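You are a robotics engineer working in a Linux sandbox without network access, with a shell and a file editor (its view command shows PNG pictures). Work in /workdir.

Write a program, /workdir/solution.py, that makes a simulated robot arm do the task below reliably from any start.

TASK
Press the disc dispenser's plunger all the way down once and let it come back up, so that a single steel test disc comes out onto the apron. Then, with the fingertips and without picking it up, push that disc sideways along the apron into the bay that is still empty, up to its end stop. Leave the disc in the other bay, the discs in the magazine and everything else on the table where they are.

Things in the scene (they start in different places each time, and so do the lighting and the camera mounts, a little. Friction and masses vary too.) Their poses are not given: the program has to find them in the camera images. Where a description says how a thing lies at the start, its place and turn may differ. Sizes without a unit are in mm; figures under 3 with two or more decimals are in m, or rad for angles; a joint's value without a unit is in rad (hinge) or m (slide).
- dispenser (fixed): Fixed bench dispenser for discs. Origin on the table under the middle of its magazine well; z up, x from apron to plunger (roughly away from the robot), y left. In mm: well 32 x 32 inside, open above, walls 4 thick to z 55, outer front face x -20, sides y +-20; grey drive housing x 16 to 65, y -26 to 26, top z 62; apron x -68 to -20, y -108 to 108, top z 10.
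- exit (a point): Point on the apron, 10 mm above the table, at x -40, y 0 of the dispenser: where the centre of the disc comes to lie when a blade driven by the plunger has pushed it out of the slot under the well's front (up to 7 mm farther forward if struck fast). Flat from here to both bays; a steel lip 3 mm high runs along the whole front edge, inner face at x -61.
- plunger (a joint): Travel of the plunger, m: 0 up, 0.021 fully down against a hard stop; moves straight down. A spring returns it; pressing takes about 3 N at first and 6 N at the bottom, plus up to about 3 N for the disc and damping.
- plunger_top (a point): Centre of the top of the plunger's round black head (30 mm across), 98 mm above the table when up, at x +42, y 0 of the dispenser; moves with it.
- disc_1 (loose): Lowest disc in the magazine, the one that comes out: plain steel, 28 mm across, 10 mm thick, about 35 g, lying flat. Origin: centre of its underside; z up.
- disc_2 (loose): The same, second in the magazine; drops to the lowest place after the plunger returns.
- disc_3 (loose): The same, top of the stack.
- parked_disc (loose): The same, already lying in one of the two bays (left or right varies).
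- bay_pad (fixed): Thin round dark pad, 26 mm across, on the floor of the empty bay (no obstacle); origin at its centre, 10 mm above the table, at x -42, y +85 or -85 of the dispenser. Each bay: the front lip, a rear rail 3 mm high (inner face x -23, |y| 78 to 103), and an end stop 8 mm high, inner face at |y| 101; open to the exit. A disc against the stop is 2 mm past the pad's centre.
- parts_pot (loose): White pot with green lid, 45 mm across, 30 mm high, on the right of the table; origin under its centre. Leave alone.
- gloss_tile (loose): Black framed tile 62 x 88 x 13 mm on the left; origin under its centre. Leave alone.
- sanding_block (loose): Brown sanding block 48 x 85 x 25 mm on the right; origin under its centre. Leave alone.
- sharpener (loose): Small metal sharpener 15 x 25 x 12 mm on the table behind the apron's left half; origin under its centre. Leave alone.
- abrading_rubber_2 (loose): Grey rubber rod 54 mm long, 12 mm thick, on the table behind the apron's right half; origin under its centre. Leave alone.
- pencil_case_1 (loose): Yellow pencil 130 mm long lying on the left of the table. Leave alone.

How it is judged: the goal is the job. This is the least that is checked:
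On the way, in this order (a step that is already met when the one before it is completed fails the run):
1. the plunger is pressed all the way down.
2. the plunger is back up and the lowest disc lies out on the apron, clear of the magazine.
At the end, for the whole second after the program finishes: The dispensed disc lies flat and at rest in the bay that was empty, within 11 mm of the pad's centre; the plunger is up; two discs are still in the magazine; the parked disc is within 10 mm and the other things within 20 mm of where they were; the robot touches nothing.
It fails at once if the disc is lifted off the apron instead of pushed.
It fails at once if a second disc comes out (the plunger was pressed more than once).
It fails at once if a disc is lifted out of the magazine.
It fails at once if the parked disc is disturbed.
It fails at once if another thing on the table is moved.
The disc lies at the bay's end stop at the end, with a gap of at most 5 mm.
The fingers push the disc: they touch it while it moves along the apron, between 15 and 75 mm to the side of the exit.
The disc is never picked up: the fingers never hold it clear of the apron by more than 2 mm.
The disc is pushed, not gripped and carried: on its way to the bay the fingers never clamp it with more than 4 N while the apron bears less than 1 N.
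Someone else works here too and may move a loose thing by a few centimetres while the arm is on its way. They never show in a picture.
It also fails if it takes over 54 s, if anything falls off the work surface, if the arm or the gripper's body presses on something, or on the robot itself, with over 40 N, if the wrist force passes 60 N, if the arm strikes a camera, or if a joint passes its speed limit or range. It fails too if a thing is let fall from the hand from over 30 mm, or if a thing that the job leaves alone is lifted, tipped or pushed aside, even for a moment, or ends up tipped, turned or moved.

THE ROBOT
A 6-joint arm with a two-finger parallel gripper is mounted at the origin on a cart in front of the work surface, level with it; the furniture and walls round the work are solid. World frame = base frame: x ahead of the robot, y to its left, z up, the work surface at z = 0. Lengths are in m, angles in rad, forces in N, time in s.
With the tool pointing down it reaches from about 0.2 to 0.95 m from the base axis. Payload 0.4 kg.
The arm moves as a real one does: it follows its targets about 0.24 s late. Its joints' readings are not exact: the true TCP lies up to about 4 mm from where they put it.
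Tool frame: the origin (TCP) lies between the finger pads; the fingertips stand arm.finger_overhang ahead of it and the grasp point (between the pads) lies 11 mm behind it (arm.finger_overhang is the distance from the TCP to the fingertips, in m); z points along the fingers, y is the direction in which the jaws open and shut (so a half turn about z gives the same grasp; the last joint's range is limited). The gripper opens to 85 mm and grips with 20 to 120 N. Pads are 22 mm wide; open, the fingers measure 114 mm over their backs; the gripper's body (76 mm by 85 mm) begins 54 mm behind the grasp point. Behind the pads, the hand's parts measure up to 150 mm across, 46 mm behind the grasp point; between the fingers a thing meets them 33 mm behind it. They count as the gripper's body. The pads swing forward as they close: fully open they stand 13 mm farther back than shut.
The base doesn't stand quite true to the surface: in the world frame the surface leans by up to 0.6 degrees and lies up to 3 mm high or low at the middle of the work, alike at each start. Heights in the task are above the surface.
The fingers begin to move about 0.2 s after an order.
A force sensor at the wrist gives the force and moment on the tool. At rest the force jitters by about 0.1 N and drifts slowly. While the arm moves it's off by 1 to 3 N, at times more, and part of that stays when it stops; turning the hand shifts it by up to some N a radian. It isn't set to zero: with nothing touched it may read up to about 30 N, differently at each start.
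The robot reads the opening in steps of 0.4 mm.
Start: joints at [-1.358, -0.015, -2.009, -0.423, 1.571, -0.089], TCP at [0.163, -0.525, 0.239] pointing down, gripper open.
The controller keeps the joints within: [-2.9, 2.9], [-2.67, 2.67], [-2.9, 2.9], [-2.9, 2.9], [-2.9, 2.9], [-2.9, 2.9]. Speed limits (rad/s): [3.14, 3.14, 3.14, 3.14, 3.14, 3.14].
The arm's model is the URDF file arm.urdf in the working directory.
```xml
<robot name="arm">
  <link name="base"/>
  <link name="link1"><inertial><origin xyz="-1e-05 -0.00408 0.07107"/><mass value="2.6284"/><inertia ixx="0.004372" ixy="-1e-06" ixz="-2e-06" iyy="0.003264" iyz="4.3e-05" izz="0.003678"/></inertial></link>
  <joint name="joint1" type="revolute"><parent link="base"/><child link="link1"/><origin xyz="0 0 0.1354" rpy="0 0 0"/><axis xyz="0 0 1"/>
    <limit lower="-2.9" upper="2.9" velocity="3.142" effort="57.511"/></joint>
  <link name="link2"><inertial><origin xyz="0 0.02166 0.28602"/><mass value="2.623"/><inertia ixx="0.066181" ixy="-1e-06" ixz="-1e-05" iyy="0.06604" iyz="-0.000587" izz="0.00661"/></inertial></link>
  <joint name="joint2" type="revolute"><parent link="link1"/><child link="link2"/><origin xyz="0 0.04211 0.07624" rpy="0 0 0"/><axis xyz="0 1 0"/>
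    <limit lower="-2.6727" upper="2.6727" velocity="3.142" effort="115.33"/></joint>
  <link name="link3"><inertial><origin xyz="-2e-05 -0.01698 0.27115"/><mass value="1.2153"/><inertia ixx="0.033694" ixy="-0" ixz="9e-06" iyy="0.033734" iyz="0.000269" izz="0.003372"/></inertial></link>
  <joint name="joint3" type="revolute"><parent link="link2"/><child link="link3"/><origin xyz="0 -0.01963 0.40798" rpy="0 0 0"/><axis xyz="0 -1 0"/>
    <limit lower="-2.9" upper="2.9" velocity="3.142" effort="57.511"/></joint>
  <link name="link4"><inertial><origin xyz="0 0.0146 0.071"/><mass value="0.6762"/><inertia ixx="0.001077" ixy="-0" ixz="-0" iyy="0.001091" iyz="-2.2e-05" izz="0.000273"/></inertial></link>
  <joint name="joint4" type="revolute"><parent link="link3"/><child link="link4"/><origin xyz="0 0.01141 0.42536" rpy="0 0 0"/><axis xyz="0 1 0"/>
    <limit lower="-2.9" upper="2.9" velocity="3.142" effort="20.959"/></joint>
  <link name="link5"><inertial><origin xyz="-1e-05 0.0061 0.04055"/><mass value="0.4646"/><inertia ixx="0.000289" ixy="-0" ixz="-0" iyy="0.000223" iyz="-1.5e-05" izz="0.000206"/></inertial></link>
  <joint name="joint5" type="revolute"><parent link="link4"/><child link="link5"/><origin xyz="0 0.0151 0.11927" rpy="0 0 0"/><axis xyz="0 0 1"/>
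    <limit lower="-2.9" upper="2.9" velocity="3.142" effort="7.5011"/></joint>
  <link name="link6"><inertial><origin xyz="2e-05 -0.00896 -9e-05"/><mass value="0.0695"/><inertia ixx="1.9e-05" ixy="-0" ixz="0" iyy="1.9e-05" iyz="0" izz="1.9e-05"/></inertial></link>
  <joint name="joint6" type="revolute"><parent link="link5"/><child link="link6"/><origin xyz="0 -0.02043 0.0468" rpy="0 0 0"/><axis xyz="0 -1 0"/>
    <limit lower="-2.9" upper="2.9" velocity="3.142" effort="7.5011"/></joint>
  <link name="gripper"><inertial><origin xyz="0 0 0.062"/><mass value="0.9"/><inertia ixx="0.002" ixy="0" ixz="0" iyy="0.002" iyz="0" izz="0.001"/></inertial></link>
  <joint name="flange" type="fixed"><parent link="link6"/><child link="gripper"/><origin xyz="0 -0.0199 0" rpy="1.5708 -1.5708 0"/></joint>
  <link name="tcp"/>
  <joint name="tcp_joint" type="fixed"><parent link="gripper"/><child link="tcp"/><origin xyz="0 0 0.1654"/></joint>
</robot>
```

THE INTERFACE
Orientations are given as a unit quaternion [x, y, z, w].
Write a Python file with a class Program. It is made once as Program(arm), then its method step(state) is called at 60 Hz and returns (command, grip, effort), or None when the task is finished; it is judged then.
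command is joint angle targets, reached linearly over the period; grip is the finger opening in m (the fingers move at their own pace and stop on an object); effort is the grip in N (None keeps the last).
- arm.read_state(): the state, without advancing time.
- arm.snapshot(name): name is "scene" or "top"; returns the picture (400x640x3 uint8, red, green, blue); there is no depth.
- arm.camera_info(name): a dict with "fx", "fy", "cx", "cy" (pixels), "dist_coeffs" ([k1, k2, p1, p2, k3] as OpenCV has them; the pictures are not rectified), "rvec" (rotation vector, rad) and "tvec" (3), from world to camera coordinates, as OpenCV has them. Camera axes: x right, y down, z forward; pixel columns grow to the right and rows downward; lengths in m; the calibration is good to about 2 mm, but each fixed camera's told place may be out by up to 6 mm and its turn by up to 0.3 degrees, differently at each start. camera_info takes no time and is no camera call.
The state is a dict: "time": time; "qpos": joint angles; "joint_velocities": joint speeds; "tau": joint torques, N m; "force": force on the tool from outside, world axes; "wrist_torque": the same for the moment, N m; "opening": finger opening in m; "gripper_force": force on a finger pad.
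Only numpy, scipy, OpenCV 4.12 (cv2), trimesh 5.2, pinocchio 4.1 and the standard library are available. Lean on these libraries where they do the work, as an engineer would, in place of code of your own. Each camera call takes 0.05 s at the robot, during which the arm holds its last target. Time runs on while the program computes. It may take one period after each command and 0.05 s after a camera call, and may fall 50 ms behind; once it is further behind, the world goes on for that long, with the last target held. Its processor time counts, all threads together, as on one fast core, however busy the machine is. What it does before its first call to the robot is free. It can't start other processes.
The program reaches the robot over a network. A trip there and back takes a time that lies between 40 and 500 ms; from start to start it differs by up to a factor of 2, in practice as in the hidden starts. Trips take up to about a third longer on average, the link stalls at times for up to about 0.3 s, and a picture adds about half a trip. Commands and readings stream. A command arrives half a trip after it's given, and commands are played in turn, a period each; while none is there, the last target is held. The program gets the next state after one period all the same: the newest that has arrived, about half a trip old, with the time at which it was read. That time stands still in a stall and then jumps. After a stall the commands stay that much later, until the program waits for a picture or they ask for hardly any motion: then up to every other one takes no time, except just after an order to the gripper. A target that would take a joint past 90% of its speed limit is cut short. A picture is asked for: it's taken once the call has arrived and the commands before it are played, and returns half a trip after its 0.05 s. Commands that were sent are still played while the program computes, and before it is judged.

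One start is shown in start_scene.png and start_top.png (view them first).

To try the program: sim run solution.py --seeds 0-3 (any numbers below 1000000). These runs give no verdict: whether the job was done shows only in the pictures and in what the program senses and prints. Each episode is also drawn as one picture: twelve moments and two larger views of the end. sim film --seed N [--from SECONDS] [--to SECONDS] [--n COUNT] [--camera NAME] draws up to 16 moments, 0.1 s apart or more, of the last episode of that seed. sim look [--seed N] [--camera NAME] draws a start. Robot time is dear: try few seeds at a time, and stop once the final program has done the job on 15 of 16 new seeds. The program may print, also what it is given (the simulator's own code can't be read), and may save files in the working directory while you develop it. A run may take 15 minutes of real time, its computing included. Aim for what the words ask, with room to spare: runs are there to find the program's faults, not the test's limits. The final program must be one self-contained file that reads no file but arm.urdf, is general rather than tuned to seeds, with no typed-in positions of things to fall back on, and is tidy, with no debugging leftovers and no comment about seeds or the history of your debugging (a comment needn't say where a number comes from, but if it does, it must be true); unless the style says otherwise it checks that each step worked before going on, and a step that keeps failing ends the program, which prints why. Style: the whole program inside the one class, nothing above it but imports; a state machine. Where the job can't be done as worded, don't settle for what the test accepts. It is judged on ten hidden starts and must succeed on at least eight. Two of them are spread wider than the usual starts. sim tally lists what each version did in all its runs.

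View /workdir/start_scene.png

View /workdir/start_top.png

```bash
cd /workdir; ls -la; cat arm.urdf | head -50; sim --help; nproc
```

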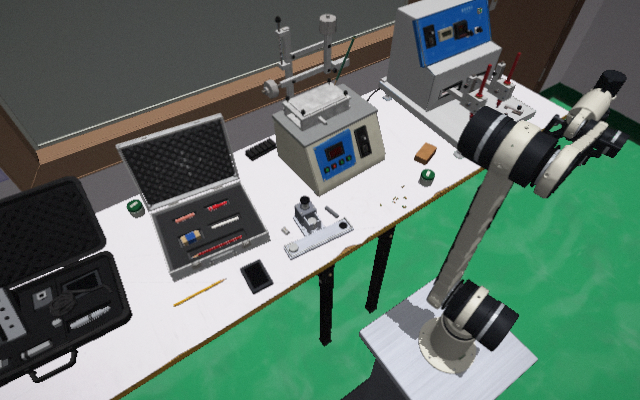

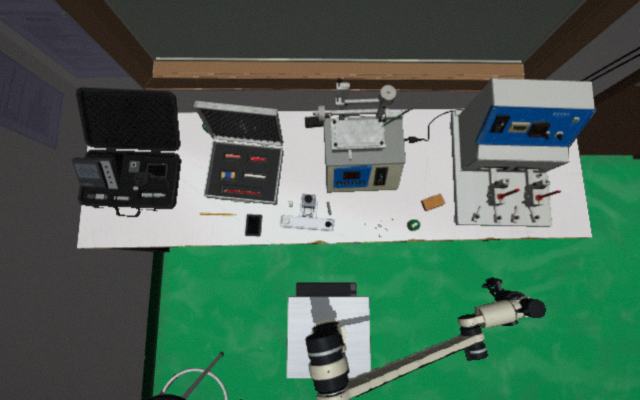

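```text
total 840
drwxr-xr-x  3 agent agent   4096 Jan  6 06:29 .
drwxr-xr-x 23 root  root    4096 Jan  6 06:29 ..
-rw-r--r--  1 agent agent   3029 Jan  1  1970 arm.urdf
drwxr-xr-x  2 agent agent   4096 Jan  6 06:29 pics
-rw-r--r--  1 agent agent 434711 Jan  1  1970 start_scene.png
-rw-r--r--  1 agent agent 401583 Jan  1  1970 start_top.png
<robot name="arm">
  <link name="base"/>
  <link name="link1"><inertial><origin xyz="-1e-05 -0.00408 0.07107"/><mass value="2.6284"/><inertia ixx="0.004372" ixy="-1e-06" ixz="-2e-06" iyy="0.003264" iyz="4.3e-05" izz="0.003678"/></inertial></link>
  <joint name="joint1" type="revolute"><parent link="base"/><child link="link1"/><origin xyz="0 0 0.1354" rpy="0 0 0"/><axis xyz="0 0 1"/>
    <limit lower="-2.9" upper="2.9" velocity="3.142" effort="57.511"/></joint>
  <link name="link2"><inertial><origin xyz="0 0.02166 0.28602"/><mass value="2.623"/><inertia ixx="0.066181" ixy="-1e-06" ixz="-1e-05" iyy="0.06604" iyz="-0.000587" izz="0.00661"/></inertial></link>
  <joint name="joint2" type="revolute"><parent link="link1"/><child link="link2"/><origin xyz="0 0.04211 0.07624" rpy="0 0 0"/><axis xyz="0 1 0"/>
    <limit lower="-2.6727" upper="2.6727" velocity="3.142" effort="115.33"/></joint>
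  <link name="link3"><inertial><origin xyz="-2e-05 -0.01698 0.27115"/><mass value="1.2153"/><inertia ixx="0.033694" ixy="-0" ixz="9e-06" iyy="0.033734" iyz="0.000269" izz="0.003372"/></inertial></link>
  <joint name="joint3" type="revolute"><parent link="link2"/><child link="link3"/><origin xyz="0 -0.01963 0.40798" rpy="0 0 0"/><axis xyz="0 -1 0"/>
    <limit lower="-2.9" upper="2.9" velocity="3.142" effort="57.511"/></joint>
  <link name="link4"><inertial><origin xyz="0 0.0146 0.071"/><mass value="0.6762"/><inertia ixx="0.001077" ixy="-0" ixz="-0" iyy="0.001091" iyz="-2.2e-05" izz="0.000273"/></inertial></link>
  <joint name="joint4" type="revolute"><parent link="link3"/><child link="link4"/><origin xyz="0 0.01141 0.42536" rpy="0 0 0"/><axis xyz="0 1 0"/>
    <limit lower="-2.9" upper="2.9" velocity="3.142" effort="20.959"/></joint>
  <link name="link5"><inertial><origin xyz="-1e-05 0.0061 0.04055"/><mass value="0.4646"/><inertia ixx="0.000289" ixy="-0" ixz="-0" iyy="0.000223" iyz="-1.5e-05" izz="0.000206"/></inertial></link>
  <joint name="joint5" type="revolute"><parent link="link4"/><child link="link5"/><origin xyz="0 0.0151 0.11927" rpy="0 0 0"/><axis xyz="0 0 1"/>
    <limit lower="-2.9" upper="2.9" velocity="3.142" effort="7.5011"/></joint>
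  <link name="link6"><inertial><origin xyz="2e-05 -0.00896 -9e-05"/><mass value="0.0695"/><inertia ixx="1.9e-05" ixy="-0" ixz="0" iyy="1.9e-05" iyz="0" izz="1.9e-05"/></inertial></link>
  <joint name="joint6" type="revolute"><parent link="link5"/><child link="link6"/><origin xyz="0 -0.02043 0.0468" rpy="0 0 0"/><axis xyz="0 -1 0"/>
    <limit lower="-2.9" upper="2.9" velocity="3.142" effort="7.5011"/></joint>
  <link name="gripper"><inertial><origin xyz="0 0 0.062"/><mass value="0.9"/><inertia ixx="0.002" ixy="0" ixz="0" iyy="0.002" iyz="0" izz="0.001"/></inertial></link>
  <joint name="flange" type="fixed"><parent link="link6"/><child link="gripper"/><origin xyz="0 -0.0199 0" rpy="1.5708 -1.5708 0"/></joint>
  <link name="tcp"/>
  <joint name="tcp_joint" type="fixed"><parent link="gripper"/><child link="tcp"/><origin xyz="0 0 0.1654"/></joint>
</robot>usage: sim [-h] {run,look,film,tally} ...

positional arguments:
  {run,look,film,tally}

options:
  -h, --help            show this help message and exit
4
```

```bash
cd /workdir; sim run --help; sim look --help; sim film --help; sim tally; ls pics
python3 -c "
import cv2
for n,(x,y) in dict(scene=(315,228),top=(308,213)).items():
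    im=cv2.imread(f'start_{n}.png'); print(im.shape)
    cv2.imwrite(f'/tmp/z_{n}.png',cv2.resize(im[y-45:y+45,x-55:x+55],None,fx=9,fy=9,interpolation=cv2.INTER_CUBIC))
"
```

View /tmp/z_scene.png

View /tmp/z_top.png

```text
usage: sim run [-h] [--seeds SEEDS] [--film] program

positional arguments:
  program

options:
  -h, --help     show this help message and exit
  --seeds SEEDS
  --film
usage: sim look [-h] [--seed SEED] [--camera CAMERA]

options:
  -h, --help       show this help message and exit
  --seed SEED
  --camera CAMERA
usage: sim film [-h] [--seed SEED] [--from START] [--to STOP] [--n N]
                [--camera CAMERA]

options:
  -h, --help       show this help message and exit
  --seed SEED
  --from START
  --to STOP
  --n N
  --camera CAMERA
no runs yet
(400, 640, 3)
(400, 640, 3)
```

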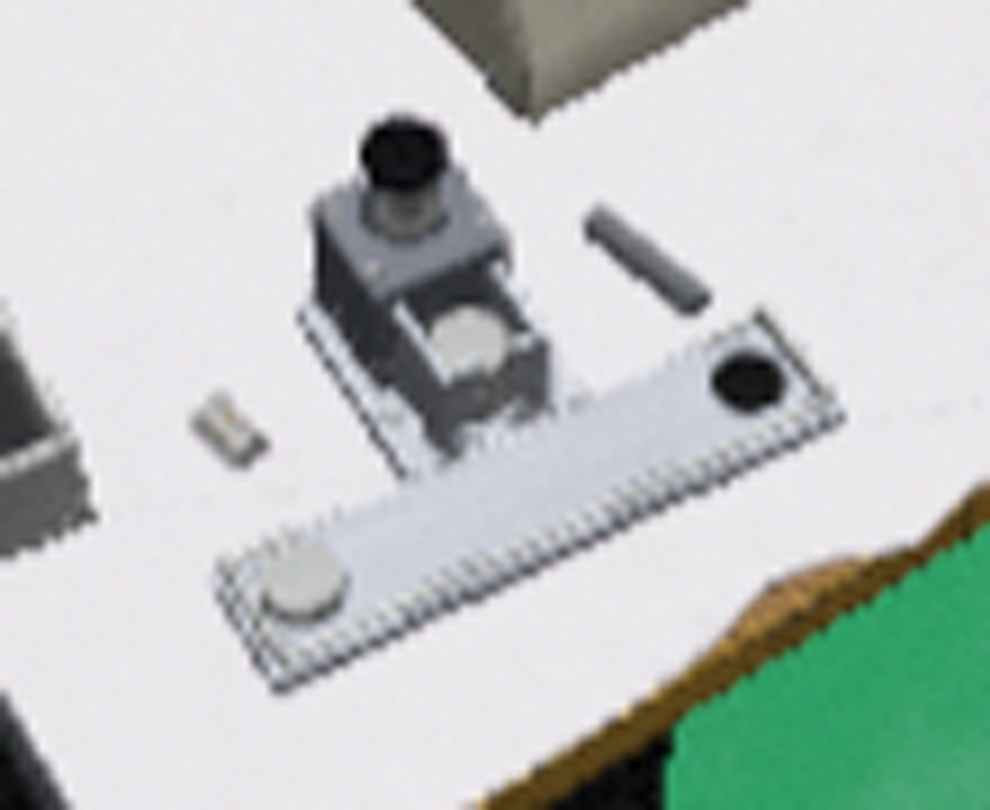

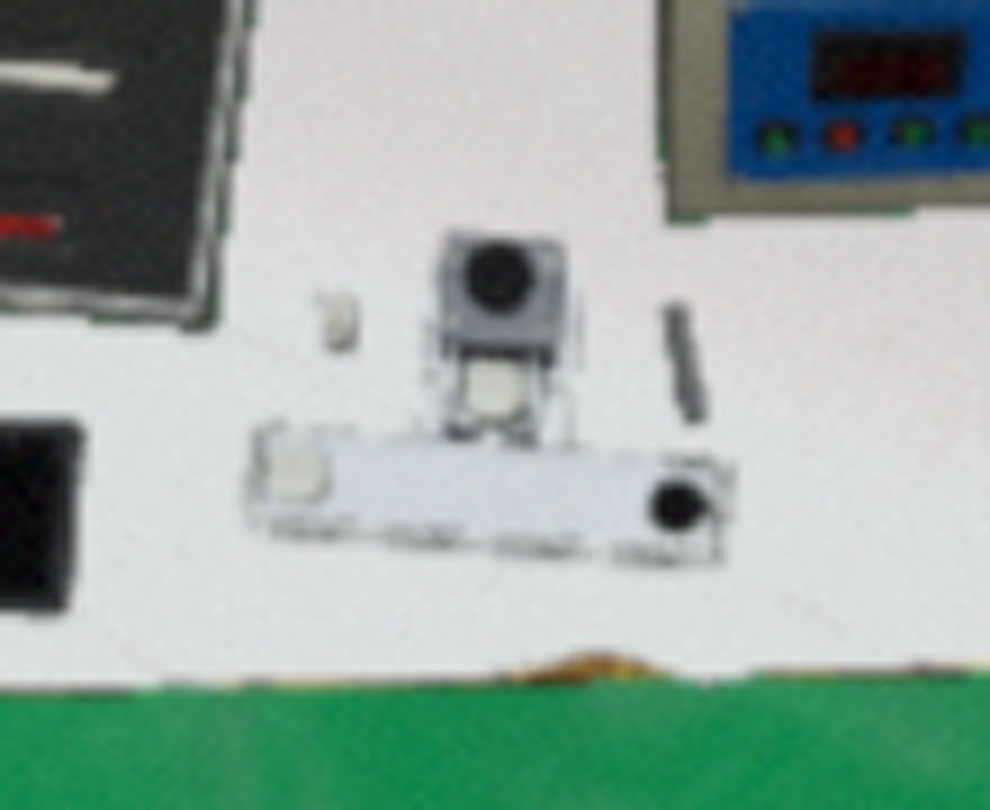

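```bash
cd /workdir; mkdir -p data; cat > cap.py <<'E'
import numpy as np, pickle, time, os
class Program:
    def __init__(s, arm):
        s.arm=arm; s.n=0
    def step(s, st):
        a=s.arm
        d={n:(a.snapshot(n),a.camera_info(n)) for n in ('scene','top')}
        t0=st['time']; print(st, a.read_state()['time'], a.finger_overhang, [x for x in dir(a) if x[0]!='_'])
        print({n:d[n][1] for n in d})
        pickle.dump(d,open(f'data/cap_{time.time_ns()}.pkl','wb'))
        return None
E
sim run cap.py --seeds 0-7; ls data pics
```

```text
seed 0: ran (1.85 s)
  peaks (forces smoothed over 0.04 s; joint_speed as a share of its limit): {'wrist_N': 0.02, 'joint_speed': 0.0}
  printed:
    {'time': 0.0, 'qpos': array([-1.35991509, -0.01505464, -2.01218522, -0.41894109,  1.56842972,
           -0.08923604]), 'joint_velocities': array([ 0.00087029, -0.00123647, -0.00218665, -0.00111642, -0.00209312,
            0.00037234]), 'tau': array([ 5.72935425e-02, -1.68272167e+01,  1.35899907e+01, -2.83063794e+00,
           -2.28549770e-03,  7.12261861e-03]), 'force': array([  7.15043891,  13.8675231 , -23.23603468]), 'wrist_torque': array([ 0.46117162, -0.02480389,  0.12864964]), 'gripper_force': 0.0, 'opening': 0.085386} 0.4833 0.008 ['Unreachable', 'camera_info', 'finger_overhang', 'read_state', 'snapshot']
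    {'scene': {'fx': 398.0878644710566, 'fy': 398.0878644710566, 'cx': 323.3633679039951, 'cy': 196.90601287019427, 'dist_coeffs': array([0.02008838, 0.        , 0.        , 0.        , 0.        ]), 'rvec': array([ 1.17415047, -2.40575503,  0.88092648]), 'tvec': array([0.30145422, 0.33985084, 0.97260065])}, 'top': {'fx': 348.32502588665443, 'fy': 348.32502588665443, 'cx': 326.1909018116287, 'cy': 202.8462912592721, 'dist_coeffs': array([-0.00423445,  0.        ,  0.        ,  0.        ,  0.        ]), 'rvec': array([ 2.13093155, -2.12515808,  0.19241584]), 'tvec': array([0.032223  , 0.52767277, 1.30337846])}}
seed 1: ran (1.67 s)
  peaks (forces smoothed over 0.04 s; joint_speed as a share of its limit): {'wrist_N': 0.02, 'joint_speed': 0.0}
  printed:
    {'time': 0.0, 'qpos': array([-1.35989826, -0.01503922, -2.01220869, -0.41895784,  1.56843447,
           -0.08919153]), 'joint_velocities': array([-0.00058857, -0.00020808, -0.0018755 , -0.00032621,  0.00196644,
            0.00221308]), 'tau': array([ 6.11515569e-02, -1.68505461e+01,  1.35987960e+01, -2.82799586e+00,
            1.73740850e-02,  1.65736987e-02]), 'force': array([  2.09946676, -13.13163355,  -5.98933308]), 'wrist_torque': array([ 0.0446034 , -0.00076728,  0.03896917]), 'gripper_force': 0.0, 'opening': 0.085386} 0.325 0.008 ['Unreachable', 'camera_info', 'finger_overhang', 'read_state', 'snapshot']
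    {'scene': {'fx': 398.0878644710566, 'fy': 398.0878644710566, 'cx': 323.3633679039951, 'cy': 196.90601287019427, 'dist_coeffs': array([0.02008838, 0.        , 0.        , 0.        , 0.        ]), 'rvec': array([ 1.23737466, -2.36474563,  0.88364571]), 'tvec': array([0.33109436, 0.3638327 , 0.96368877])}, 'top': {'fx': 348.32502588665443, 'fy': 348.32502588665443, 'cx': 326.1909018116287, 'cy': 202.8462912592721, 'dist_coeffs': array([-0.00423445,  0.        ,  0.        ,  0.        ,  0.        ]), 'rvec': array([ 2.12248494, -2.16289854,  0.17068127]), 'tvec': array([0.02579321, 0.49411886, 1.31161554])}}
seed 2: ran (1.75 s)
  peaks (forces smoothed over 0.04 s; joint_speed as a share of its limit): {'wrist_N': 0.02, 'joint_speed': 0.0}
  printed:
    {'time': 0.0, 'qpos': array([-1.35987561, -0.01503865, -2.01219787, -0.41894266,  1.56841616,
           -0.08917803]), 'joint_velocities': array([-0.00085165, -0.00152523,  0.00126754,  0.00052275,  0.00094422,
           -0.00117889]), 'tau': array([ 5.73574546e-02, -1.68662284e+01,  1.35892955e+01, -2.83099261e+00,
           -6.71182230e-04, -1.28091082e-02]), 'force': array([ -0.53350784,  -5.07688115, -19.91693657]), 'wrist_torque': array([ 0.10303777, -0.30060101,  0.07599115]), 'gripper_force': 0.0, 'opening': 0.085386} 0.4083 0.008 ['Unreachable', 'camera_info', 'finger_overhang', 'read_state', 'snapshot']
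    {'scene': {'fx': 398.0878644710566, 'fy': 398.0878644710566, 'cx': 323.3633679039951, 'cy': 196.90601287019427, 'dist_coeffs': array([0.02008838, 0.        , 0.        , 0.        , 0.        ]), 'rvec': array([ 1.22993325, -2.37952258,  0.88510164]), 'tvec': array([0.29538144, 0.35602642, 0.97769724])}, 'top': {'fx': 348.32502588665443, 'fy': 348.32502588665443, 'cx': 326.1909018116287, 'cy': 202.8462912592721, 'dist_coeffs': array([-0.00423445,  0.        ,  0.        ,  0.        ,  0.        ]), 'rvec': array([ 2.09528983, -2.1587573 ,  0.17935128]), 'tvec': array([0.03693439, 0.51121736, 1.33217849])}}
seed 3: ran (1.65 s)
  peaks (forces smoothed over 0.04 s; joint_speed as a share of its limit): {'wrist_N': 0.02, 'joint_speed': 0.0}
  printed:
    {'time': 0.0, 'qpos': array([-1.35989193, -0.01504167, -2.01221467, -0.41894457,  1.56845712,
           -0.0892004 ]), 'joint_velocities': array([-0.00119907,  0.0004741 ,  0.00015686,  0.00094269, -0.00075083,
           -0.00068347]), 'tau': array([ 4.24670890e-02, -1.68925762e+01,  1.35852874e+01, -2.81103300e+00,
            7.72413839e-03, -2.54505461e-03]), 'force': array([ 6.51858634, -0.07190259,  0.51950701]), 'wrist_torque': array([-0.01658747, -0.08243851,  0.06145961]), 'gripper_force': 0.0, 'opening': 0.085386} 0.3 0.008 ['Unreachable', 'camera_info', 'finger_overhang', 'read_state', 'snapshot']
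    {'scene': {'fx': 398.0878644710566, 'fy': 398.0878644710566, 'cx': 323.3633679039951, 'cy': 196.90601287019427, 'dist_coeffs': array([0.02008838, 0.        , 0.        , 0.        , 0.        ]), 'rvec': array([ 1.27313864, -2.36068807,  0.89023309]), 'tvec': array([0.30454989, 0.36999497, 0.9782054 ])}, 'top': {'fx': 348.32502588665443, 'fy': 348.32502588665443, 'cx': 326.1909018116287, 'cy': 202.8462912592721, 'dist_coeffs': array([-0.00423445,  0.        ,  0.        ,  0.        ,  0.        ]), 'rvec': array([ 2.1211089 , -2.14850694,  0.16803759]), 'tvec': array([0.02775824, 0.50897473, 1.33106405])}}
seed 4: ran (1.79 s)
  peaks (forces smoothed over 0.04 s; joint_speed as a share of its limit): {'wrist_N': 0.02, 'joint_speed': 0.0}
  printed:
    {'time': 0.0, 'qpos': array([-1.35989429, -0.01503851, -2.01220262, -0.41893108,  1.56843798,
           -0.08920154]), 'joint_velocities': array([-4.15214043e-04, -8.04041300e-05, -6.74065450e-04, -1.18008492e-03,
           -1.30776864e-03,  8.74160363e-04]), 'tau': array([ 5.42547917e-02, -1.68800322e+01,  1.35852077e+01, -2.82393742e+00,
           -1.65817801e-02, -9.72930561e-03]), 'force': array([-16.17147498,  -1.31098421,  -4.91552047]), 'wrist_torque': array([-0.07355148,  0.44051236,  0.1479485 ]), 'gripper_force': 0.0, 'opening': 0.085386} 0.4417 0.008 ['Unreachable', 'camera_info', 'finger_overhang', 'read_state', 'snapshot']
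    {'scene': {'fx': 398.0878644710566, 'fy': 398.0878644710566, 'cx': 323.3633679039951, 'cy': 196.90601287019427, 'dist_coeffs': array([0.02008838, 0.        , 0.        , 0.        , 0.        ]), 'rvec': array([ 1.2289021 , -2.38985616,  0.8872701 ]), 'tvec': array([0.31469917, 0.36179242, 0.99387333])}, 'top': {'fx': 348.32502588665443, 'fy': 348.32502588665443, 'cx': 326.1909018116287, 'cy': 202.8462912592721, 'dist_coeffs': array([-0.00423445,  0.        ,  0.        ,  0.        ,  0.        ]), 'rvec': array([ 2.09426433, -2.16301799,  0.19893805]), 'tvec': array([0.02849573, 0.5296957 , 1.29444251])}}
seed 5: ran (1.86 s)
  peaks (forces smoothed over 0.04 s; joint_speed as a share of its limit): {'wrist_N': 0.02, 'joint_speed': 0.0}
  printed:
    {'time': 0.0, 'qpos': array([-1.35989066, -0.01505636, -2.01220699, -0.41897023,  1.56844118,
           -0.08922269]), 'joint_velocities': array([ 0.0003886 ,  0.0016465 , -0.00110251, -0.00212133,  0.00031612,
            0.00033917]), 'tau': array([ 5.60145651e-02, -1.69126391e+01,  1.35673881e+01, -2.81573746e+00,
           -2.13567582e-02,  8.28901707e-03]), 'force': array([  3.2250823 , -16.32980544,  -3.17426863]), 'wrist_torque': array([-1.12013981, -0.12496644, -0.51023052]), 'gripper_force': 0.0, 'opening': 0.085386} 0.5 0.008 ['Unreachable', 'camera_info', 'finger_overhang', 'read_state', 'snapshot']
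    {'scene': {'fx': 398.0878644710566, 'fy': 398.0878644710566, 'cx': 323.3633679039951, 'cy': 196.90601287019427, 'dist_coeffs': array([0.02008838, 0.        , 0.        , 0.        , 0.        ]), 'rvec': array([ 1.21617027, -2.35212242,  0.91165226]), 'tvec': array([0.33299018, 0.37539903, 0.9629353 ])}, 'top': {'fx': 348.32502588665443, 'fy': 348.32502588665443, 'cx': 326.1909018116287, 'cy': 202.8462912592721, 'dist_coeffs': array([-0.00423445,  0.        ,  0.        ,  0.        ,  0.        ]), 'rvec': array([ 2.10327332, -2.14501837,  0.20026791]), 'tvec': array([0.02811959, 0.51754935, 1.32574098])}}
seed 6: ran (1.72 s)
  peaks (forces smoothed over 0.04 s; joint_speed as a share of its limit): {'wrist_N': 0.02, 'joint_speed': 0.0}
  printed:
    {'time': 0.0, 'qpos': array([-1.3599166 , -0.01505912, -2.0122076 , -0.41895179,  1.56841057,
           -0.08918093]), 'joint_velocities': array([-1.32510674e-03,  1.23889927e-03,  8.14089419e-05, -1.34665729e-03,
           -1.00992526e-03,  1.03154753e-03]), 'tau': array([ 4.87226050e-02, -1.68819099e+01,  1.35881183e+01, -2.80726514e+00,
            1.63553361e-02,  7.96162384e-03]), 'force': array([-7.29018373, 18.41473373,  2.0601776 ]), 'wrist_torque': array([ 0.56706732,  0.27033426, -0.51171332]), 'gripper_force': 0.0, 'opening': 0.085386} 0.375 0.008 ['Unreachable', 'camera_info', 'finger_overhang', 'read_state', 'snapshot']
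    {'scene': {'fx': 398.0878644710566, 'fy': 398.0878644710566, 'cx': 323.3633679039951, 'cy': 196.90601287019427, 'dist_coeffs': array([0.02008838, 0.        , 0.        , 0.        , 0.        ]), 'rvec': array([ 1.18862362, -2.39112084,  0.88775534]), 'tvec': array([0.33636291, 0.36502894, 0.98862506])}, 'top': {'fx': 348.32502588665443, 'fy': 348.32502588665443, 'cx': 326.1909018116287, 'cy': 202.8462912592721, 'dist_coeffs': array([-0.00423445,  0.        ,  0.        ,  0.        ,  0.        ]), 'rvec': array([ 2.15514383, -2.10522741,  0.17829733]), 'tvec': array([2.17056030e-05, 5.05122314e-01, 1.33309175e+00])}}
seed 7: ran (1.87 s)
  peaks (forces smoothed over 0.04 s; joint_speed as a share of its limit): {'wrist_N': 0.02, 'joint_speed': 0.0}
  printed:
    {'time': 0.0, 'qpos': array([-1.35991043, -0.01503794, -2.01221119, -0.4189767 ,  1.56843812,
           -0.08921724]), 'joint_velocities': array([-1.02589543e-03, -5.00273235e-04,  3.74579068e-05, -4.84214912e-05,
            1.41522002e-03, -8.47113640e-04]), 'tau': array([ 5.37928323e-02, -1.68618514e+01,  1.35736983e+01, -2.79029842e+00,
           -1.43032553e-02, -2.47353030e-02]), 'force': array([  3.86233983, -12.9403402 ,   1.4476967 ]), 'wrist_torque': array([-0.29516209, -0.11002667, -0.13040186]), 'gripper_force': 0.0, 'opening': 0.085386} 0.5 0.008 ['Unreachable', 'camera_info', 'finger_overhang', 'read_state', 'snapshot']
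    {'scene': {'fx': 398.0878644710566, 'fy': 398.0878644710566, 'cx': 323.3633679039951, 'cy': 196.90601287019427, 'dist_coeffs': array([0.02008838, 0.        , 0.        , 0.        , 0.        ]), 'rvec': array([ 1.20805907, -2.35152561,  0.9173351 ]), 'tvec': array([0.30365361, 0.37268179, 0.96191432])}, 'top': {'fx': 348.32502588665443, 'fy': 348.32502588665443, 'cx': 326.1909018116287, 'cy': 202.8462912592721, 'dist_coeffs': array([-0.00423445,  0.        ,  0.        ,  0.        ,  0.        ]), 'rvec': array([ 2.13333392, -2.16240222,  0.20219558]), 'tvec': array([0.00474324, 0.50554232, 1.30454728])}}
8 run
data:
cap_1799217031061225357.pkl
cap_1799217031110791181.pkl
cap_1799217031177491780.pkl
cap_1799217031206575453.pkl
cap_1799217035849891652.pkl
cap_1799217035861069379.pkl
cap_1799217036042749850.pkl
cap_1799217036077502291.pkl

pics:
```

```bash
cd /workdir; cat > /tmp/v.py <<'E'
import pickle,glob,cv2,numpy as np
rows={'scene':[],'top':[]}
for f in sorted(glob.glob('data/cap*')):
    d=pickle.load(open(f,'rb'))
    for n in rows:
        im,c=d[n]
        K=np.array([[c['fx'],0,c['cx']],[0,c['fy'],c['cy']],[0,0,1]])
        R=cv2.Rodrigues(c['rvec'])[0]
        u=cv2.projectPoints(np.array([[.48,.08,0.]]),c['rvec'],c['tvec'],K,c['dist_coeffs'])[0].ravel().astype(int)
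        print(n,-R.T@c['tvec'],u)
        rows[n].append(cv2.resize(im[u[1]-60:u[1]+50,u[0]-70:u[0]+70,::-1],None,fx=3.5,fy=3.5,interpolation=cv2.INTER_CUBIC))
for n,r in rows.items():
    cv2.imwrite(f'/tmp/m_{n}.png',np.vstack([np.hstack(r[:4]),np.hstack(r[4:])]))
E
python3 /tmp/v.py
```

View /tmp/m_scene.png

View /tmp/m_top.png

```text
scene [-0.12005427  0.46677242  0.97685372] [314 229]
top [0.28807053 0.01609977 1.39581999] [311 211]
scene [-0.10880986  0.47379149  0.96663115] [320 230]
top [0.28645819 0.02407468 1.37204817] [310 208]
scene [-0.12962337  0.45510062  0.97261405] [307 228]
top [0.27283959 0.01652069 1.40096127] [312 212]
scene [-0.124991    0.45540935  0.96400458] [305 227]
top [0.28669897 0.0347607  1.37654192] [314 216]
scene [-0.11352269  0.4775704   0.98830797] [313 229]
top [0.28863535 0.02228487 1.36863581] [309 218]
scene [-0.10716874  0.48325622  0.98931487] [318 234]
top [0.27095174 0.00371425 1.39959048] [309 210]
scene [-0.11808344  0.48306784  0.96527356] [320 237]
top [0.26316837 0.02243879 1.3987409 ] [311 214]
scene [-0.13893282  0.46208082  0.96101788] [310 237]
top [0.28776575 0.03300363 1.36877345] [305 211]
```

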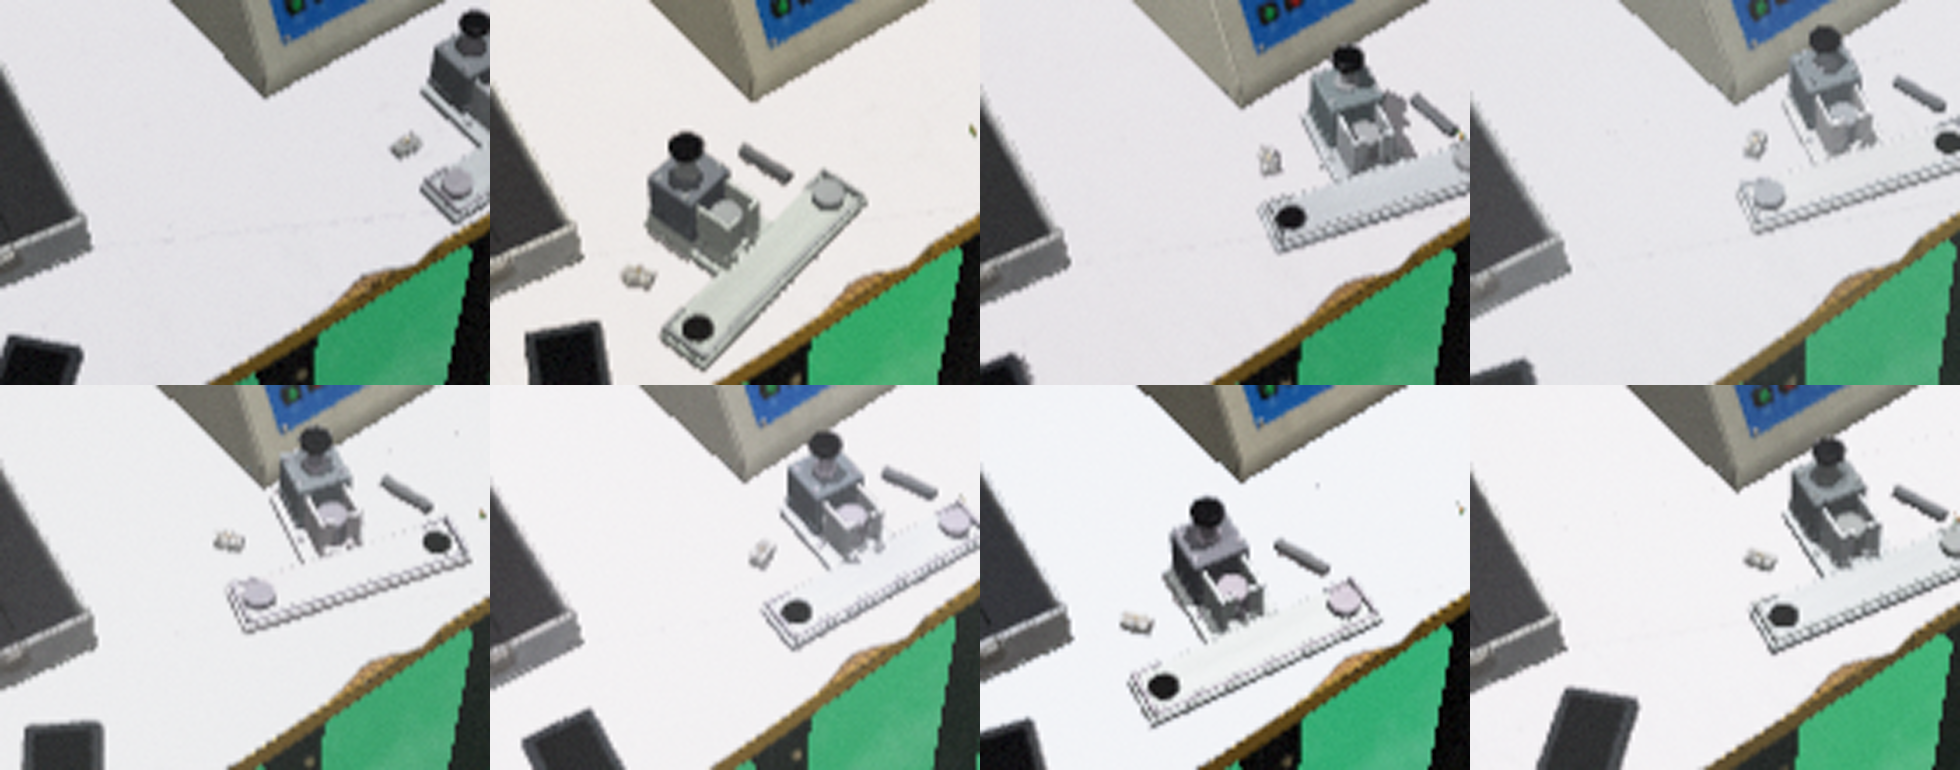

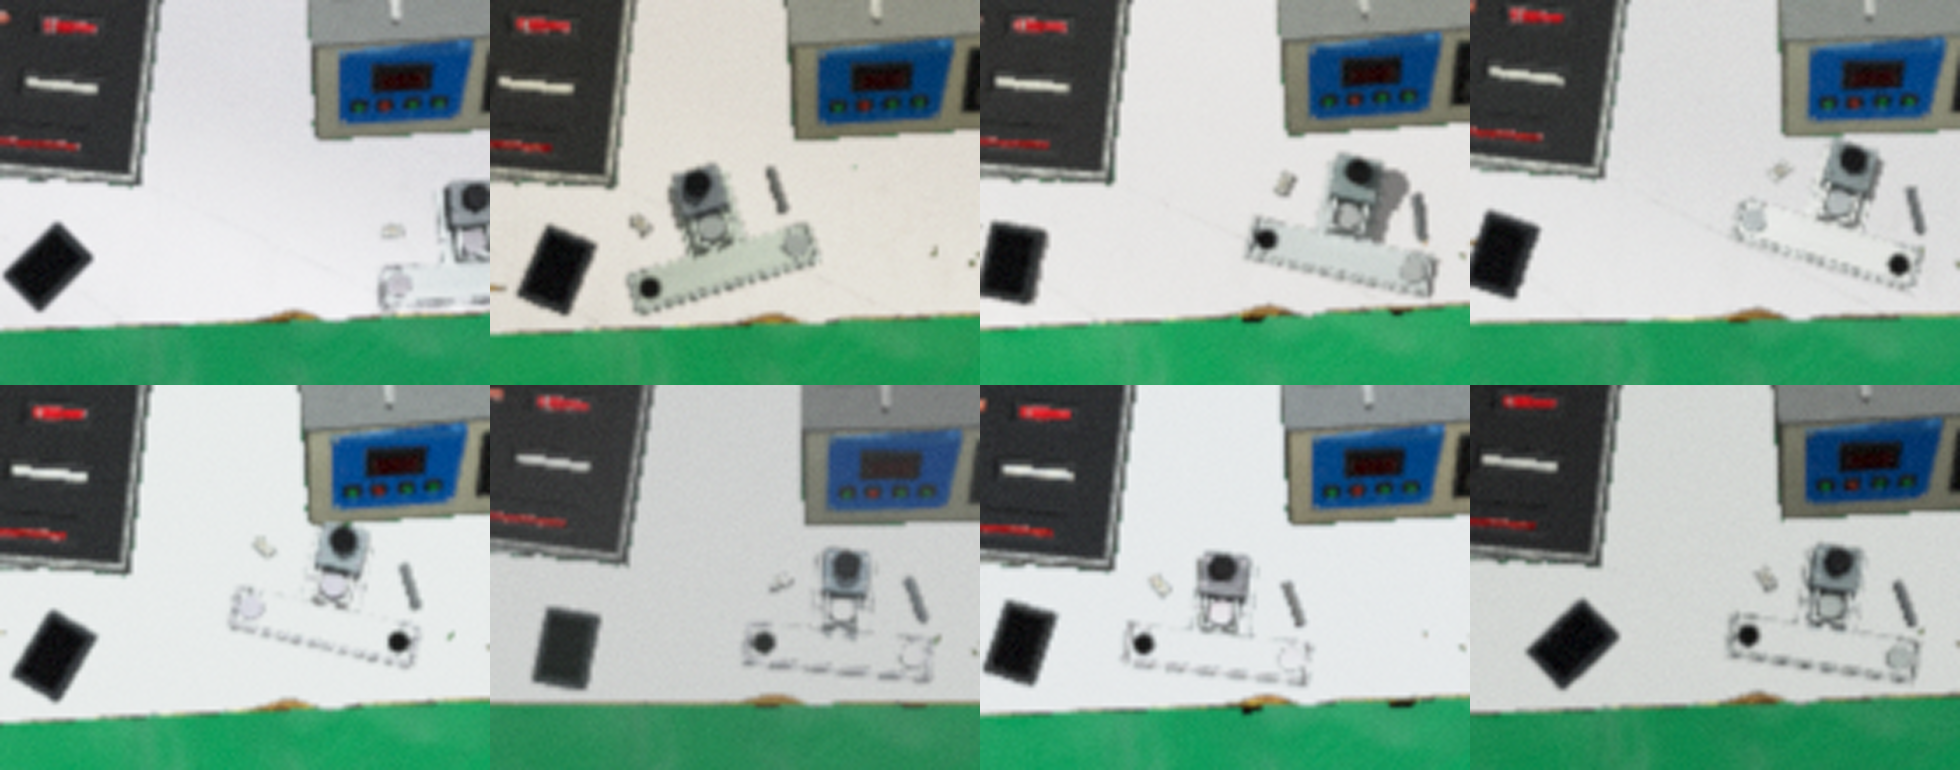

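```bash
cd /workdir; cat > /tmp/loc.py <<'E'
import pickle,glob,cv2,numpy as np,time
from scipy import ndimage, optimize
def project(c,P):
    P=np.asarray(P,float)
    q=P@cv2.Rodrigues(c['rvec'])[0].T+c['tvec']
    K=np.array([[c['fx'],0,c['cx']],[0,c['fy'],c['cy']],[0,0,1]])
    return cv2.projectPoints(P.reshape(-1,3),c['rvec'],c['tvec'],K,c['dist_coeffs'])[0].reshape(P.shape[:-1]+(2,))
def sample(im,c,P):
    return cv2.remap(im,project(c,P).astype(np.float32),None,cv2.INTER_CUBIC,borderMode=cv2.BORDER_REPLICATE)
def spots(g,c,z,r):
    s=0.003
    xs=np.arange(.25,.8,s); ys=np.arange(-.45,.45,s)
    X,Y=np.meshgrid(xs,ys,indexing='ij')
    v=sample(g,c,np.dstack([X,Y,np.full_like(X,z)]))
    v=cv2.GaussianBlur(v,(0,0),.7)
    k=np.hypot(*np.mgrid[-8:9,-8:9])*s
    core=cv2.dilate(v,(k<=r-.006).astype(np.uint8))
    ring=((k>=r+.003)&(k<=r+.007)).astype(np.float32)
    rim=cv2.filter2D(np.log(np.maximum(v,1)+20),-1,ring/ring.sum())
    sc=rim-np.log(core+20)
    pk=(sc==ndimage.maximum_filter(sc,9))&(sc>.25)
    return [(np.array([X[i,j],Y[i,j]]),sc[i,j]) for i,j in zip(*np.nonzero(pk))]
def circle(g,c,p,z,r):
    a=np.linspace(0,2*np.pi,36,endpoint=False); u=np.c_[np.cos(a),np.sin(a)]
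    rr=np.arange(r-.007,r+.007,.0004)
    for _ in range(2):
        P=p+u[:,None]*rr[None,:,None]
        v=sample(g,c,np.dstack([P,np.full(P.shape[:2],z)]))
        gr=ndimage.gaussian_filter1d(v,2.5,axis=1,order=1,mode='nearest')
        e=p+u*rr[gr.argmax(1)][:,None]
        f=optimize.least_squares(lambda x:np.linalg.norm(e-x[:2],axis=1)-x[2],[*p,r],loss='soft_l1',f_scale=.0007)
        p=f.x[:2]
    return p,f.x[2],np.median(abs(f.fun))
if __name__=='__main__':
  np.set_printoptions(precision=1,suppress=True)
  for f in sorted(glob.glob('data/cap*')):
    d=pickle.load(open(f,'rb')); print()
    for n in d:
        im,c=d[n]; g=im.max(2).astype(np.float32)
        t=time.time()
        H=spots(g,c,.095,.015); P=spots(g,c,.010,.013)
        print(n,len(H),len(P),round(time.time()-t,3))
        pr=sorted([(min(a,b),h,p,a,b) for h,a in H for p,b in P if abs(np.linalg.norm(h-p)-.1195)<.008 and h[0]>p[0]],key=lambda x:-x[0])
        for s,h,p,a,b in pr[:3]:
            h,rh,eh=circle(g,c,h,.095,.015); p,rp,ep=circle(g,c,p,.010,.013)
            v=h-p; side=1 if v[1]<0 else -1
            yaw=np.arctan2(v[1],v[0])-np.arctan2(-side*85,84)
            print('   %.2f %.2f'%(a,b),h*1e3,p*1e3,'r',np.array([rh,eh,rp,ep])*1e3,'d %.1f yaw %.2f'%(np.linalg.norm(v)*1e3,np.degrees(yaw)),side)
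E
python3 /tmp/loc.py
python3 -c "
import pinocchio as pin,numpy as np
m=pin.buildModelFromUrdf('arm.urdf');d=m.createData();pin.framesForwardKinematics(m,d,np.array([-1.358, -0.015, -2.009, -0.423, 1.571, -0.089]));print(d.oMf[m.getFrameId('tcp')]);[print(x.translation) for x in d.oMi]"
```

```text

scene 68 64 0.052
   1.20 1.26 [ 483.6 -161.9] [ 405.8 -253. ] r [15.3  0.4 13.   0.2] d 119.9 yaw 4.15 -1
   0.56 0.69 [ 447.6 -100.8] [ 336.2 -102.2] r [16.8  1.5 11.8  2.5] d 111.5 yaw -44.59 -1
   0.56 0.52 [ 447.6 -100.8] [333.7 -63.5] r [16.8  1.5 12.9  1.8] d 119.9 yaw 27.25 1
top 33 34 0.034
   0.85 1.14 [ 482.4 -169. ] [ 403.1 -258.8] r [16.   0.6 11.7  0.4] d 119.7 yaw 3.22 -1
   0.55 0.44 [ 617.6 -111.1] [ 610.5 -227.2] r [16.4  1.7 13.9  1. ] d 116.3 yaw 41.17 -1
   0.43 0.53 [528.  217.4] [452.8 301.9] r [15.6  1.6 16.5  1.6] d 113.1 yaw -2.98 1

scene 62 64 0.035
   1.51 1.32 [501.1 116.3] [400.2 174.5] r [14.9  0.5 12.4  0.4] d 116.5 yaw 15.37 1
   0.57 0.50 [ 660. -141.] [ 644.3 -260.2] r [12.7  1.5 12.3  1.3] d 120.2 yaw 37.13 -1
   0.48 1.32 [504.6 243.8] [400.2 174.5] r [15.8  1.8 12.4  0.4] d 125.3 yaw -11.75 -1
top 37 39 0.032
   0.99 0.99 [495.7 119.8] [395.1 178.3] r [16.3  1.8 11.4  0.3] d 116.3 yaw 15.16 1
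   0.48 0.45 [612.3 -98.4] [ 605.6 -215.4] r [16.7  1.3 14.8  1.4] d 117.2 yaw 41.38 -1
   0.32 0.56 [535.4 375.6] [449. 286.] r [13.1  2.2 16.3  0.9] d 124.5 yaw 0.70 -1

scene 70 65 0.033
   1.00 1.34 [495.5 -56.5] [438.3  43.9] r [14.8  0.7 12.6  0.5] d 115.5 yaw -15.00 1
   0.58 0.51 [ 653.5 -132.9] [ 639.5 -252. ] r [12.8  1.6 13.4  1.2] d 119.9 yaw 37.94 -1
   0.86 0.50 [388.2  80.2] [297.6 151.2] r [11.5  0.4 12.8  1.7] d 115.0 yaw 7.24 1
top 34 36 0.033
   1.02 1.02 [509.5 -68.8] [449.2  35.3] r [14.5  0.3 11.6  0.7] d 120.3 yaw -14.61 1
   0.54 0.48 [ 621.7 -105.3] [ 616.  -221.6] r [16.6  1.3 14.6  1.8] d 116.4 yaw 41.88 -1
   0.42 0.34 [534.1 225.3] [460.1 314.8] r [16.7  1.4 13.7  1.7] d 116.1 yaw -5.06 1

scene 46 40 0.034
   0.72 0.91 [513.  -64.5] [ 410.2 -122.6] r [15.2  0.8 12.6  0.2] d 118.1 yaw -15.85 -1
   0.45 0.34 [ 651.6 -142.9] [ 635.1 -263.6] r [14.5  2.9 12.5  1. ] d 121.8 yaw 36.85 -1
   0.42 0.34 [ 569.7 -180.3] [515.6 -83.1] r [14.7  1.8 14.7  2.7] d 111.2 yaw -15.57 1
top 34 34 0.036
   1.15 1.18 [525.4 -67.4] [ 421.7 -123.5] r [15.2  0.7 11.5  0.4] d 117.9 yaw -16.92 -1
   0.49 0.99 [ 590.1 -188.1] [541.3 -74.2] r [14.1  1.6 16.1  0.6] d 123.9 yaw -21.43 1
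   0.59 0.46 [ 620.3 -107.4] [ 613.7 -225.1] r [16.   1.5 14.5  2. ] d 117.9 yaw 41.44 -1

scene 55 52 0.034
   0.75 1.07 [526.8 -25.4] [426.9 -88.6] r [15.2  0.8 12.5  0.2] d 118.2 yaw -13.04 -1
   0.39 0.40 [ 627.  -124.7] [527.1 -45.5] r [14.3  1.5 13.8  2.7] d 127.4 yaw 6.93 1
   0.50 0.38 [ 656.9 -140.1] [ 643.  -263.8] r [15.1  2.2 13.4  1. ] d 124.5 yaw 38.25 -1
top 35 42 0.033
   1.06 1.02 [522.8 -26.9] [422.5 -87.9] r [15.   0.9 11.2  0.4] d 117.4 yaw -14.04 -1
   0.59 0.45 [ 609.1 -103.9] [ 602.2 -221.4] r [16.4  1.4 14.5  1.5] d 117.7 yaw 41.28 -1
   0.35 0.52 [526.1 294.4] [404.8 323.3] r [14.2  2.6 16.8  1. ] d 124.7 yaw 31.93 1

scene 59 53 0.034
   0.82 0.98 [508.6 -37.8] [432.2  52. ] r [15.4  0.6 12.5  0.3] d 117.8 yaw -4.28 1
   0.43 0.41 [635.7 -86.1] [525.4 -26.2] r [16.1  2.3 14.1  1.3] d 125.5 yaw 16.82 1
   0.38 0.56 [343.4 286.9] [247.8 215.7] r [15.   1.4 13.6  1.4] d 119.1 yaw -8.65 -1
top 23 32 0.034
   0.65 0.88 [504.5 -42.9] [427.2  47.6] r [15.5  0.7 11.9  0.5] d 119.0 yaw -4.18 1
   0.38 0.52 [ 618.5 -107.7] [519.9 -45.9] r [17.4  1.2 16.2  0.6] d 116.4 yaw 13.22 1
   0.38 0.28 [ 618.5 -107.7] [ 610.2 -222.9] r [17.4  1.2 13.7  1.7] d 115.4 yaw 40.54 -1

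scene 70 76 0.035
   1.35 1.43 [502.   83.9] [430.9 177.2] r [15.2  0.8 12.4  0.2] d 117.3 yaw -7.35 1
   0.94 0.56 [382.  204.5] [276.6 171.3] r [11.3  0.3 12.4  1.4] d 110.5 yaw -27.86 -1
   0.63 0.54 [ 666.4 -145.7] [ 653.  -267.5] r [12.5  1.7 13.9  1.7] d 122.5 yaw 38.38 -1
top 40 41 0.035
   0.97 0.94 [499.   80.7] [427.5 175.5] r [15.6  0.6 11.2  0.3] d 118.8 yaw -7.66 1
   0.64 0.94 [446.8 304.3] [427.5 175.5] r [18.6  1.  11.2  0.3] d 130.2 yaw 36.16 -1
   0.53 0.45 [ 614.9 -105. ] [ 607.1 -222. ] r [17.4  1.1 13.5  1.6] d 117.3 yaw 40.83 -1

scene 63 52 0.034
   0.79 0.98 [491.  -46.2] [425.4  48.9] r [14.9  0.8 12.4  0.4] d 115.5 yaw -10.08 1
   0.44 0.44 [621.  -84.5] [491.8 -69.8] r [15.9  2.  13.5  2.2] d 130.0 yaw 38.87 1
   0.44 0.49 [621.  -84.5] [510.9 -36.3] r [15.9  2.  15.2  2. ] d 120.2 yaw 21.71 1
top 43 40 0.035
   0.97 1.10 [502.9 -51.1] [434.6  45.4] r [15.6  0.7 11.5  0.4] d 118.2 yaw -9.41 1
   0.51 0.75 [ 618.7 -105.9] [517.5 -56.8] r [16.1  1.7 16.5  0.7] d 112.5 yaw 19.48 1
   0.39 0.54 [528.2 222.6] [419.7 274.5] r [14.6  1.5 14.6  1.6] d 120.3 yaw 19.75 1
  R =
    0.297232    -0.954805  0.000159572
   -0.954805    -0.297232  0.000243186
-0.000184765 -0.000224643           -1
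  p =  0.163606 -0.525032  0.239122

[0. 0. 0.]
[0.     0.     0.1354]
[0.04116017 0.00889338 0.21164   ]
[0.02068055 0.01072908 0.6195741 ]
[ 0.11374136 -0.36594714  0.44488573]
[ 0.15368987 -0.47933787  0.44486144]
[ 0.16357694 -0.52507731  0.42442191]
```

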